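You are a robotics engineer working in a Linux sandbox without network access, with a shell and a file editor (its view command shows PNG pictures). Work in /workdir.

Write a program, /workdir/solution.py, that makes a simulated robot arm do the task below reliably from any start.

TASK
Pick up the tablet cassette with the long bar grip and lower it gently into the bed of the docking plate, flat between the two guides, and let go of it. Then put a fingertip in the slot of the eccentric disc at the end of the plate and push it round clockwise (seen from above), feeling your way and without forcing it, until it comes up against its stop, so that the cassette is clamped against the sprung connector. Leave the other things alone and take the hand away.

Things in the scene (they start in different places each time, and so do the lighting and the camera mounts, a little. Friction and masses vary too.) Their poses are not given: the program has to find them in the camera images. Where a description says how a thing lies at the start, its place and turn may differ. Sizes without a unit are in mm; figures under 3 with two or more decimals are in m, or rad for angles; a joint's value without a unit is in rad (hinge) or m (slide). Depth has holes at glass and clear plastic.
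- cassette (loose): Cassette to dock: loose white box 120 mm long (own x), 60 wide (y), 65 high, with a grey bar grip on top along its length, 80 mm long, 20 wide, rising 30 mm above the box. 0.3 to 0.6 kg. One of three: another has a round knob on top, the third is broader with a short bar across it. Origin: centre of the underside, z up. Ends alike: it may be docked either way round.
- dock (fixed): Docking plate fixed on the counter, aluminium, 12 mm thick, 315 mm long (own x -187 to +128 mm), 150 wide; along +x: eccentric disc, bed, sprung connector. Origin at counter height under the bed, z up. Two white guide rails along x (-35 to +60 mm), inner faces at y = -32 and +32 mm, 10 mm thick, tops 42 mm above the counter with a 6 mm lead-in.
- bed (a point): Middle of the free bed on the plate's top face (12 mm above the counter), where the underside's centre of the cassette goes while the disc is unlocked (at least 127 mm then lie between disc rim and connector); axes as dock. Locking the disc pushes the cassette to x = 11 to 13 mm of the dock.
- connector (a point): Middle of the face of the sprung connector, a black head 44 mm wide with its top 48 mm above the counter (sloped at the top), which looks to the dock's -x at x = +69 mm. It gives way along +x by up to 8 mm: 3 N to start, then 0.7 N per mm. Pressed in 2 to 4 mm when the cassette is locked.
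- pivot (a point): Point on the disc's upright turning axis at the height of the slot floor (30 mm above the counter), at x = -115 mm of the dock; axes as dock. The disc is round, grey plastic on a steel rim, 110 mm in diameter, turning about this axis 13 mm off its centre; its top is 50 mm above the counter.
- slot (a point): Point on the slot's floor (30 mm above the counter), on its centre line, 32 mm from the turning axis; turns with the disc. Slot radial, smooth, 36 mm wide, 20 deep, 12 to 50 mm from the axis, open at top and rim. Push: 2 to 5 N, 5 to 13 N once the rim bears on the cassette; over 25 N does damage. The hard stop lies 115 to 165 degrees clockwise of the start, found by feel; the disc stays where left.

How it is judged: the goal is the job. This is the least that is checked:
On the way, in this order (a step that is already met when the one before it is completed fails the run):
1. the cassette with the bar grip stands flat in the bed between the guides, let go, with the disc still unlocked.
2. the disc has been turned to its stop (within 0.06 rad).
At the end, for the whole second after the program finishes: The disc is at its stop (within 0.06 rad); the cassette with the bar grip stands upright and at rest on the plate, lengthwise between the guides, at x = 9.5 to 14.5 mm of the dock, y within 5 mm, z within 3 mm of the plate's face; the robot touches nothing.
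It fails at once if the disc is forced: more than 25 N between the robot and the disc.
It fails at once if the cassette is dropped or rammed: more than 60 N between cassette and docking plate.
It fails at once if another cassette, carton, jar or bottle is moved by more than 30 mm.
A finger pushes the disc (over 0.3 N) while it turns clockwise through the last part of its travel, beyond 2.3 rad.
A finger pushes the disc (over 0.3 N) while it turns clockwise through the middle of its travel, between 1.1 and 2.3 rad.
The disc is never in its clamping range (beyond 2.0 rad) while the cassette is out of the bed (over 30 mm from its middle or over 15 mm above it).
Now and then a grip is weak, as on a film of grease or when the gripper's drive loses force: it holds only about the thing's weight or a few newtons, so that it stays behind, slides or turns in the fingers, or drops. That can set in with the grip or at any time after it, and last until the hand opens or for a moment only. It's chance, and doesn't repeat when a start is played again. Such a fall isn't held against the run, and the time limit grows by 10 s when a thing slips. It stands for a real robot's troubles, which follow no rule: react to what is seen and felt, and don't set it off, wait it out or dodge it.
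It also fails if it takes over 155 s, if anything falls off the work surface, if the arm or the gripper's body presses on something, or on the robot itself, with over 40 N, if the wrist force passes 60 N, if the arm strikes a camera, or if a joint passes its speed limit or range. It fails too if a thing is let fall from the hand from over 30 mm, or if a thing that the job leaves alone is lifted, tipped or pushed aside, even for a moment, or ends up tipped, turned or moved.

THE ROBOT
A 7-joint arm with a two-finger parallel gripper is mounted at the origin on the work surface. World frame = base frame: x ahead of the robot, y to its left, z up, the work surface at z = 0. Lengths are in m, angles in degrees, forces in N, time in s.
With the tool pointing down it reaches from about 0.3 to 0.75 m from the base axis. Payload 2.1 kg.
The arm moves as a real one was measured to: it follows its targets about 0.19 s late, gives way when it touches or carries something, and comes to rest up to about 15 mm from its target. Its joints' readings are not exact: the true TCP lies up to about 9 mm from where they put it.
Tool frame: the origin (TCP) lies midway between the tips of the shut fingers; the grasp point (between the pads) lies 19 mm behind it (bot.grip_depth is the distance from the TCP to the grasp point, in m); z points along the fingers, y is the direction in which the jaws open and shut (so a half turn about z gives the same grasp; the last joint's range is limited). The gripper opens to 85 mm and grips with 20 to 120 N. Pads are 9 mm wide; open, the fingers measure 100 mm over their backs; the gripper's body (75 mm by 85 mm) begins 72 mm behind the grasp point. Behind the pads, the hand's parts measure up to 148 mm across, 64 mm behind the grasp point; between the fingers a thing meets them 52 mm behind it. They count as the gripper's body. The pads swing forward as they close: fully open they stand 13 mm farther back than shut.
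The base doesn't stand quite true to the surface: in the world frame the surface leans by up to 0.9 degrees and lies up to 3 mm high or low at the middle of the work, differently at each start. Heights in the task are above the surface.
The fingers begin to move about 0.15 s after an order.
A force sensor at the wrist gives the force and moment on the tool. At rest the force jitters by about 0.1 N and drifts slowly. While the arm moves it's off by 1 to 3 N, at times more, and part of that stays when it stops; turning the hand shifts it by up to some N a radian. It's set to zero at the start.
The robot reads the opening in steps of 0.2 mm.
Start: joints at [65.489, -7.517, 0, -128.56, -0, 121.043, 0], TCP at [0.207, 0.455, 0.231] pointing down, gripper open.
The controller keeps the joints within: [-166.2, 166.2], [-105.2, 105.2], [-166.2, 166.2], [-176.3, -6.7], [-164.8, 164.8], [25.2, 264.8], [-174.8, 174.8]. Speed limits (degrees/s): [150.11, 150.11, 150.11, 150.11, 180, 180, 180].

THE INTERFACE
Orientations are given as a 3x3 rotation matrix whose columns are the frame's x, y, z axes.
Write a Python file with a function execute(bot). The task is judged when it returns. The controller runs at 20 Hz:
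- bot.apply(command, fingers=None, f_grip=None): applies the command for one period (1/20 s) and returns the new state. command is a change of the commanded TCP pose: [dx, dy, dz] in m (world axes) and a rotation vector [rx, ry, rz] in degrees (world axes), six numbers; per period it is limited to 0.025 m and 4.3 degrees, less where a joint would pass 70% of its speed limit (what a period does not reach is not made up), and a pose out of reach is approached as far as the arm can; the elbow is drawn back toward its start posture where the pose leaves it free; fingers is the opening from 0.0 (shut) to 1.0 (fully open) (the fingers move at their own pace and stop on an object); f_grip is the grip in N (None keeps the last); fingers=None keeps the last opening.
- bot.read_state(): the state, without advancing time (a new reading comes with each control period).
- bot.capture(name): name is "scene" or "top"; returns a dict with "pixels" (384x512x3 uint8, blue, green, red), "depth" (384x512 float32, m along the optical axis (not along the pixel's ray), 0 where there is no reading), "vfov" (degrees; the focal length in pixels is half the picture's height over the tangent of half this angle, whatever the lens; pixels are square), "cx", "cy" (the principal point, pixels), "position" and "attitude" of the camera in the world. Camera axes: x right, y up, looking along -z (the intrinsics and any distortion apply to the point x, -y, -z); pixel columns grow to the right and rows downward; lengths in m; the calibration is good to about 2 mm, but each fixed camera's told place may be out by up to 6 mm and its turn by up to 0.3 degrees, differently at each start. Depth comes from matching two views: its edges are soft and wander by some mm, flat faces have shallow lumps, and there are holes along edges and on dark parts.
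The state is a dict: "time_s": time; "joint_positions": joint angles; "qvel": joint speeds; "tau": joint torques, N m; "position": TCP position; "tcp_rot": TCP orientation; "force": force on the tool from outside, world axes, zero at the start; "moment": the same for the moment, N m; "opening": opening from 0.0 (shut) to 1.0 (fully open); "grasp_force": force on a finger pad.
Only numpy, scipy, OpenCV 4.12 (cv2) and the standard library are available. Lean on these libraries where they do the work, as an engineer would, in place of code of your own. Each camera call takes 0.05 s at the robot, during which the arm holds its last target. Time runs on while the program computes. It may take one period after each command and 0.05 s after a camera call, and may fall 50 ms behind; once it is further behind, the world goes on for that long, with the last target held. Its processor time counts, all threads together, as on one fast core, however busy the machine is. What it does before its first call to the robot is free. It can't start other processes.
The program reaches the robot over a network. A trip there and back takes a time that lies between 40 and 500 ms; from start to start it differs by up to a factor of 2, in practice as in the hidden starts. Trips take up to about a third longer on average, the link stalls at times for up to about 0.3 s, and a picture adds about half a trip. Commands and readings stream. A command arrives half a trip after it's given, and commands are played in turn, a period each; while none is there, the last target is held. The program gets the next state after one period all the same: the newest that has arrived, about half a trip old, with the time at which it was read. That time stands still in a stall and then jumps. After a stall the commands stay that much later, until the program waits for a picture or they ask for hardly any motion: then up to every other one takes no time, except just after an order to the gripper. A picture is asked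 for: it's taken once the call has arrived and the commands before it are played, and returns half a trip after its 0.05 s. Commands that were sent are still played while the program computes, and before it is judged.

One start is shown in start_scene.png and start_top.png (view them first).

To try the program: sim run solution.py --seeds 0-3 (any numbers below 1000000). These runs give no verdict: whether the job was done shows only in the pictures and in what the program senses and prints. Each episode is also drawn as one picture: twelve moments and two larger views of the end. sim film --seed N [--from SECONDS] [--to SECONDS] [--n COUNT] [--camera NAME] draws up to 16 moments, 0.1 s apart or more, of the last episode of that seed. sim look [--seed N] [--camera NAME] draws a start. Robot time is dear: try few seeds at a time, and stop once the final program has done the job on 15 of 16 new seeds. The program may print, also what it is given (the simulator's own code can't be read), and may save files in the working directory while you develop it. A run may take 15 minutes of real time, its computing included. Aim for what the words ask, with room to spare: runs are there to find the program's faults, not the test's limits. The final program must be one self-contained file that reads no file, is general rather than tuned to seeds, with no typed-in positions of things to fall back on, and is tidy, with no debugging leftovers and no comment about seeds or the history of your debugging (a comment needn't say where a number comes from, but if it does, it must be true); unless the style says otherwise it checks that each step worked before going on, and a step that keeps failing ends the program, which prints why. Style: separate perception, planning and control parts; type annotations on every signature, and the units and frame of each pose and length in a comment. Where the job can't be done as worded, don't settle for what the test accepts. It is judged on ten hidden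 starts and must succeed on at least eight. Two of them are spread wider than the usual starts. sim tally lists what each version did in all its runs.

View /workdir/start_scene.png

View /workdir/start_top.png

```bash
cd /workdir; ls -la; sim --help; sim run --help; sim look --help; sim film --help; nproc; python3 -V
```

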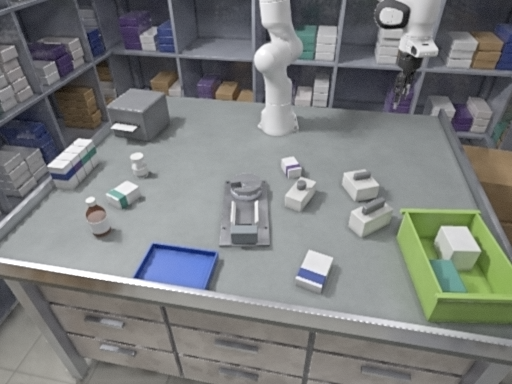

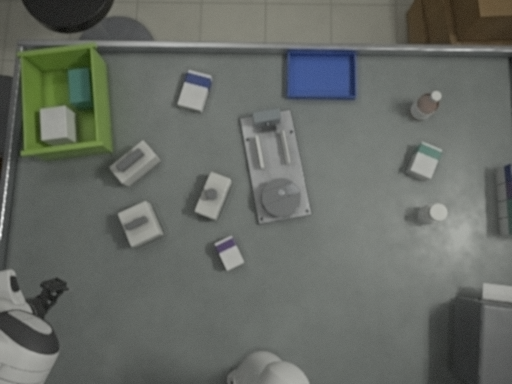

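```text
total 512
drwxr-xr-x  3 agent agent   4096 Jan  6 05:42 .
drwxr-xr-x 23 root  root    4096 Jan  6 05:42 ..
drwxr-xr-x  2 agent agent   4096 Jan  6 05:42 pics
-rw-r--r--  1 agent agent 274837 Jan  1  1970 start_scene.png
-rw-r--r--  1 agent agent 231445 Jan  1  1970 start_top.png
usage: sim [-h] {run,look,film,tally} ...

positional arguments:
  {run,look,film,tally}

options:
  -h, --help            show this help message and exit
usage: sim run [-h] [--seeds SEEDS] [--film] program

positional arguments:
  program

options:
  -h, --help     show this help message and exit
  --seeds SEEDS
  --film
usage: sim look [-h] [--seed SEED] [--camera CAMERA]

options:
  -h, --help       show this help message and exit
  --seed SEED
  --camera CAMERA
usage: sim film [-h] [--seed SEED] [--from START] [--to STOP] [--n N]
                [--camera CAMERA]

options:
  -h, --help       show this help message and exit
  --seed SEED
  --from START
  --to STOP
  --n N
  --camera CAMERA
4
Python 3.13.15
```

```bash
cd /workdir; mkdir -p data; cat > cap.py <<'E'
import numpy as np, pickle, time, os
def execute(bot):
    out={'state':bot.read_state(),'top':[],'scene':[]}
    for i in range(5):
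        for n in ('top','scene'):
            out[n].append(bot.capture(n))
    print(bot.read_state(), bot.grip_depth)
    for n in ('top','scene'):
        print({k:v for k,v in out[n][0].items() if k not in('pixels','depth')})
    pickle.dump(out,open('data/cap_%d.pkl'%len(os.listdir('data')),'wb'))
E
time sim run cap.py --seeds 0-5; ls data pics
```

```text
seed 0: ran (9.7 s)
  peaks (forces smoothed over 0.04 s; joint_speed as a share of its limit): {'wrist_N': 0.03, 'joint_speed': 0.0}
  printed:
    {'time_s': 8.1417, 'joint_positions': array([ 6.54894007e+01, -7.38408468e+00, -1.21749819e-04, -1.28562949e+02,
            3.43602449e-05,  1.21039240e+02,  2.88808893e-04]), 'qvel': array([ 0.07950979, -0.0915505 , -0.0156162 , -0.10348273,  0.10017095,
           -0.13873376, -0.08213018]), 'tau': array([ -0.07821612, -26.85860043,  -0.23911706,  23.28996679,
             0.74226809,   2.44932642,   0.06140175]), 'position': array([0.2073156 , 0.45468748, 0.23012485]), 'tcp_rot': array([[ 4.14867125e-01,  9.09881446e-01, -1.01169736e-03],
           [ 9.09878745e-01, -4.14868358e-01, -2.21697016e-03],
           [-2.43690124e-03, -7.73889346e-07, -9.99997031e-01]]), 'force': array([0.08079798, 0.03725474, 0.22026624]), 'moment': array([ 0.01118105,  0.00554191, -0.00211803]), 'grasp_force': 0.0, 'opening': 1.0004683840749415} 0.0187
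    {'vfov': 49.4499513582625, 'cx': 254.51742135927512, 'cy': 188.90618361948765, 'position': array([ 3.28550311e-01, -5.86240926e-04,  1.17759766e+00]), 'attitude': array([[-0.00730287,  0.98463736, -0.174459  ],
           [-0.99995188, -0.00833346, -0.00517552],
           [-0.00654985,  0.17441281,  0.98465084]])}
    {'vfov': 56.10438646859541, 'cx': 254.25515945672865, 'cy': 188.10537740377464, 'position': array([1.42897587, 0.16110919, 0.8232165 ]), 'attitude': array([[-0.16282496, -0.63173373,  0.75789216],
           [ 0.98653689, -0.11612468,  0.11515221],
           [ 0.01526445,  0.76643822,  0.64213662]])}
seed 1: ran (9.56 s)
  peaks (forces smoothed over 0.04 s; joint_speed as a share of its limit): {'wrist_N': 0.03, 'joint_speed': 0.0}
  printed:
    {'time_s': 8.0083, 'joint_positions': array([ 6.54890295e+01, -7.38206790e+00,  9.12679452e-05, -1.28562328e+02,
           -7.76281536e-05,  1.21039125e+02, -1.01607171e-04]), 'qvel': array([ 0.12735281, -0.10282378, -0.17559721, -0.06298262, -0.05302215,
            0.01633242, -0.02018951]), 'tau': array([-2.53948389e-01, -2.64961485e+01, -4.99978077e-01,  2.33907726e+01,
            6.75068875e-01,  2.49554243e+00,  2.07255597e-02]), 'position': array([0.20731746, 0.45468709, 0.23011206]), 'tcp_rot': array([[ 4.14862521e-01,  9.09883535e-01, -1.02068148e-03],
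           [ 9.09880773e-01, -4.14863777e-01, -2.24184605e-03],
           [-2.46326258e-03,  1.35944561e-06, -9.99996966e-01]]), 'force': array([-0.12877052,  0.08626105,  0.03970515]), 'moment': array([ 0.01190943,  0.00330297, -0.00944901]), 'grasp_force': 0.0, 'opening': 1.0004683840749415} 0.0187
    {'vfov': 49.4499513582625, 'cx': 254.51742135927512, 'cy': 188.90618361948765, 'position': array([0.32473535, 0.02048472, 1.19908464]), 'attitude': array([[-0.02022704,  0.98526616, -0.16982775],
           [-0.99979306, -0.0203014 ,  0.0012988 ],
           [-0.00216808,  0.16981888,  0.98547291]])}
    {'vfov': 56.10438646859541, 'cx': 254.25515945672865, 'cy': 188.10537740377464, 'position': array([1.44160207, 0.14494549, 0.77110966]), 'attitude': array([[-0.13196365, -0.61098862,  0.78056294],
           [ 0.99122838, -0.08706018,  0.09943251],
           [ 0.00720381,  0.78683761,  0.61711804]])}
seed 2: ran (9.52 s)
  peaks (forces smoothed over 0.04 s; joint_speed as a share of its limit): {'wrist_N': 0.04, 'joint_speed': 0.0}
  printed:
    {'time_s': 7.925, 'joint_positions': array([ 6.54891257e+01, -7.38491827e+00, -9.39261370e-05, -1.28562860e+02,
            1.75024754e-04,  1.21039639e+02,  1.00010135e-04]), 'qvel': array([-0.01847333, -0.07025073,  0.01810312,  0.01329173, -0.07393385,
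           -0.02194573, -0.0199378 ]), 'tau': array([ -0.06363058, -26.9396921 ,  -0.19103937,  23.32800156,
             0.67729525,   2.44329728,   0.03385794]), 'position': array([0.20731886, 0.45469066, 0.23013344]), 'tcp_rot': array([[ 4.14869230e-01,  9.09880494e-01, -1.00399059e-03],
           [ 9.09877846e-01, -4.14870445e-01, -2.19512244e-03],
           [-2.41382511e-03, -2.82003603e-06, -9.99997087e-01]]), 'force': array([ 0.02396765,  0.06469504, -0.06131852]), 'moment': array([ 0.00618707,  0.00263686, -0.00200061]), 'grasp_force': 0.0, 'opening': 1.0004683840749415} 0.0187
    {'vfov': 49.4499513582625, 'cx': 254.51742135927512, 'cy': 188.90618361948765, 'position': array([0.31794349, 0.0234541 , 1.20257351]), 'attitude': array([[ 0.0119156 ,  0.98353675, -0.18031497],
           [-0.99977876,  0.01484445,  0.01490228],
           [ 0.01733361,  0.18009751,  0.98349603]])}
    {'vfov': 56.10438646859541, 'cx': 254.25515945672865, 'cy': 188.10537740377464, 'position': array([1.44533524, 0.16713208, 0.80784492]), 'attitude': array([[-0.16391794, -0.62989735,  0.75918393],
           [ 0.98643619, -0.09792736,  0.13173409],
           [-0.00863408,  0.77048008,  0.6374056 ]])}
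seed 3: ran (6.51 s)
  peaks (forces smoothed over 0.04 s; joint_speed as a share of its limit): {'wrist_N': 0.05, 'joint_speed': 0.0}
  printed:
    {'time_s': 5.05, 'joint_positions': array([ 6.54892281e+01, -7.38466726e+00,  4.21374130e-04, -1.28562972e+02,
            6.32095121e-04,  1.21038869e+02, -5.82806457e-05]), 'qvel': array([-0.02583963, -0.02321525,  0.00055398,  0.03847688,  0.00540967,
           -0.07663431, -0.12338909]), 'tau': array([  0.29845111, -26.87586481,   0.19429317,  23.29232048,
             0.69208655,   2.45250622,   0.03847272]), 'position': array([0.20731038, 0.4546887 , 0.23012918]), 'tcp_rot': array([[ 4.14860700e-01,  9.09884369e-01, -1.01734893e-03],
           [ 9.09881683e-01, -4.14861948e-01, -2.21079334e-03],
           [-2.43362566e-03, -8.49587966e-06, -9.99997039e-01]]), 'force': array([-0.02248378,  0.01950248, -0.13222299]), 'moment': array([ 0.00100867, -0.00842937,  0.00264374]), 'grasp_force': 0.0, 'opening': 1.0004683840749415} 0.0187
    {'vfov': 49.4499513582625, 'cx': 254.51742135927512, 'cy': 188.90618361948765, 'position': array([0.31733955, 0.01479571, 1.19701107]), 'attitude': array([[ 0.02330411,  0.98631168, -0.1632366 ],
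           [-0.99967107,  0.02124112, -0.01437229],
           [-0.01070823,  0.16351784,  0.98648226]])}
    {'vfov': 56.10438646859541, 'cx': 254.25515945672865, 'cy': 188.10537740377464, 'position': array([1.43519345, 0.15518693, 0.81856408]), 'attitude': array([[-0.15724404, -0.64186026,  0.7505263 ],
           [ 0.98754942, -0.09871862,  0.12247766],
           [-0.00452262,  0.76044069,  0.64939164]])}
seed 4: ran (9.63 s)
  peaks (forces smoothed over 0.04 s; joint_speed as a share of its limit): {'wrist_N': 0.03, 'joint_speed': 0.0}
  printed:
    {'time_s': 8.0583, 'joint_positions': array([ 6.54889970e+01, -7.38234324e+00,  3.63033855e-04, -1.28562251e+02,
           -3.80320349e-05,  1.21039410e+02, -6.30865401e-05]), 'qvel': array([ 0.01607046, -0.07313165,  0.07843535,  0.05415495, -0.04346763,
           -0.00106367,  0.0801317 ]), 'tau': array([ -0.18527156, -26.44822626,  -0.40521038,  23.44089227,
             0.67223956,   2.45037461,   0.05475365]), 'position': array([0.20731656, 0.4546903 , 0.23011551]), 'tcp_rot': array([[ 4.14859707e-01,  9.09884823e-01, -1.01604554e-03],
           [ 9.09882086e-01, -4.14860952e-01, -2.23174473e-03],
           [-2.45214828e-03,  1.37932792e-06, -9.99996993e-01]]), 'force': array([ 0.05495025, -0.00405861, -0.00073661]), 'moment': array([-0.02135177,  0.00034876, -0.02055008]), 'grasp_force': 0.0, 'opening': 1.0004683840749415} 0.0187
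    {'vfov': 49.4499513582625, 'cx': 254.51742135927512, 'cy': 188.90618361948765, 'position': array([0.32298084, 0.0103493 , 1.20255919]), 'attitude': array([[ 0.01295006,  0.984128  , -0.17698691],
           [-0.99983022,  0.01042405, -0.01519468],
           [-0.01310859,  0.17715364,  0.98409591]])}
    {'vfov': 56.10438646859541, 'cx': 254.25515945672865, 'cy': 188.10537740377464, 'position': array([1.45104703, 0.1858149 , 0.80104701]), 'attitude': array([[-0.14874362, -0.60610672,  0.78135138],
           [ 0.98882417, -0.08309004,  0.12378535],
           [-0.01010461,  0.79103141,  0.61169208]])}
seed 5: ran (8.71 s)
  peaks (forces smoothed over 0.04 s; joint_speed as a share of its limit): {'wrist_N': 0.03, 'joint_speed': 0.0}
  printed:
    {'time_s': 7.1833, 'joint_positions': array([ 6.54890346e+01, -7.38523011e+00, -1.29907038e-04, -1.28562850e+02,
            1.47348674e-04,  1.21039438e+02,  1.86048532e-04]), 'qvel': array([-0.0103993 , -0.11272226, -0.09002119,  0.06515305,  0.01430963,
           -0.10751798,  0.04854115]), 'tau': array([ -0.17787754, -26.96298113,  -0.34333966,  23.2706241 ,
             0.68053531,   2.4605386 ,   0.04411618]), 'position': array([0.20731978, 0.45468978, 0.23013593]), 'tcp_rot': array([[ 4.14872386e-01,  9.09879057e-01, -1.00282099e-03],
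           [ 9.09876413e-01, -4.14873598e-01, -2.19334743e-03],
           [-2.41172485e-03, -2.48388527e-06, -9.99997092e-01]]), 'force': array([-0.10819433,  0.07028198, -0.16612234]), 'moment': array([-0.01261577, -0.01884185,  0.00067693]), 'grasp_force': 0.0, 'opening': 1.0004683840749415} 0.0187
    {'vfov': 49.4499513582625, 'cx': 254.51742135927512, 'cy': 188.90618361948765, 'position': array([0.32194882, 0.01545686, 1.18570867]), 'attitude': array([[-0.01598511,  0.98539646, -0.16952373],
           [-0.99986607, -0.01515845,  0.00616956],
           [ 0.00350975,  0.16959965,  0.98550679]])}
    {'vfov': 56.10438646859541, 'cx': 254.25515945672865, 'cy': 188.10537740377464, 'position': array([1.43541979, 0.14465078, 0.80751362]), 'attitude': array([[-0.1722026 , -0.62266461,  0.76330535],
           [ 0.98465473, -0.13107331,  0.11521653],
           [ 0.02830771,  0.77143281,  0.63568081]])}
6 run
data:
cap_0.pkl
cap_1.pkl
cap_2.pkl
cap_3.pkl
cap_4.pkl
cap_5.pkl

pics:

real	0m17.407s
user	0m0.032s
sys	0m0.000s
```

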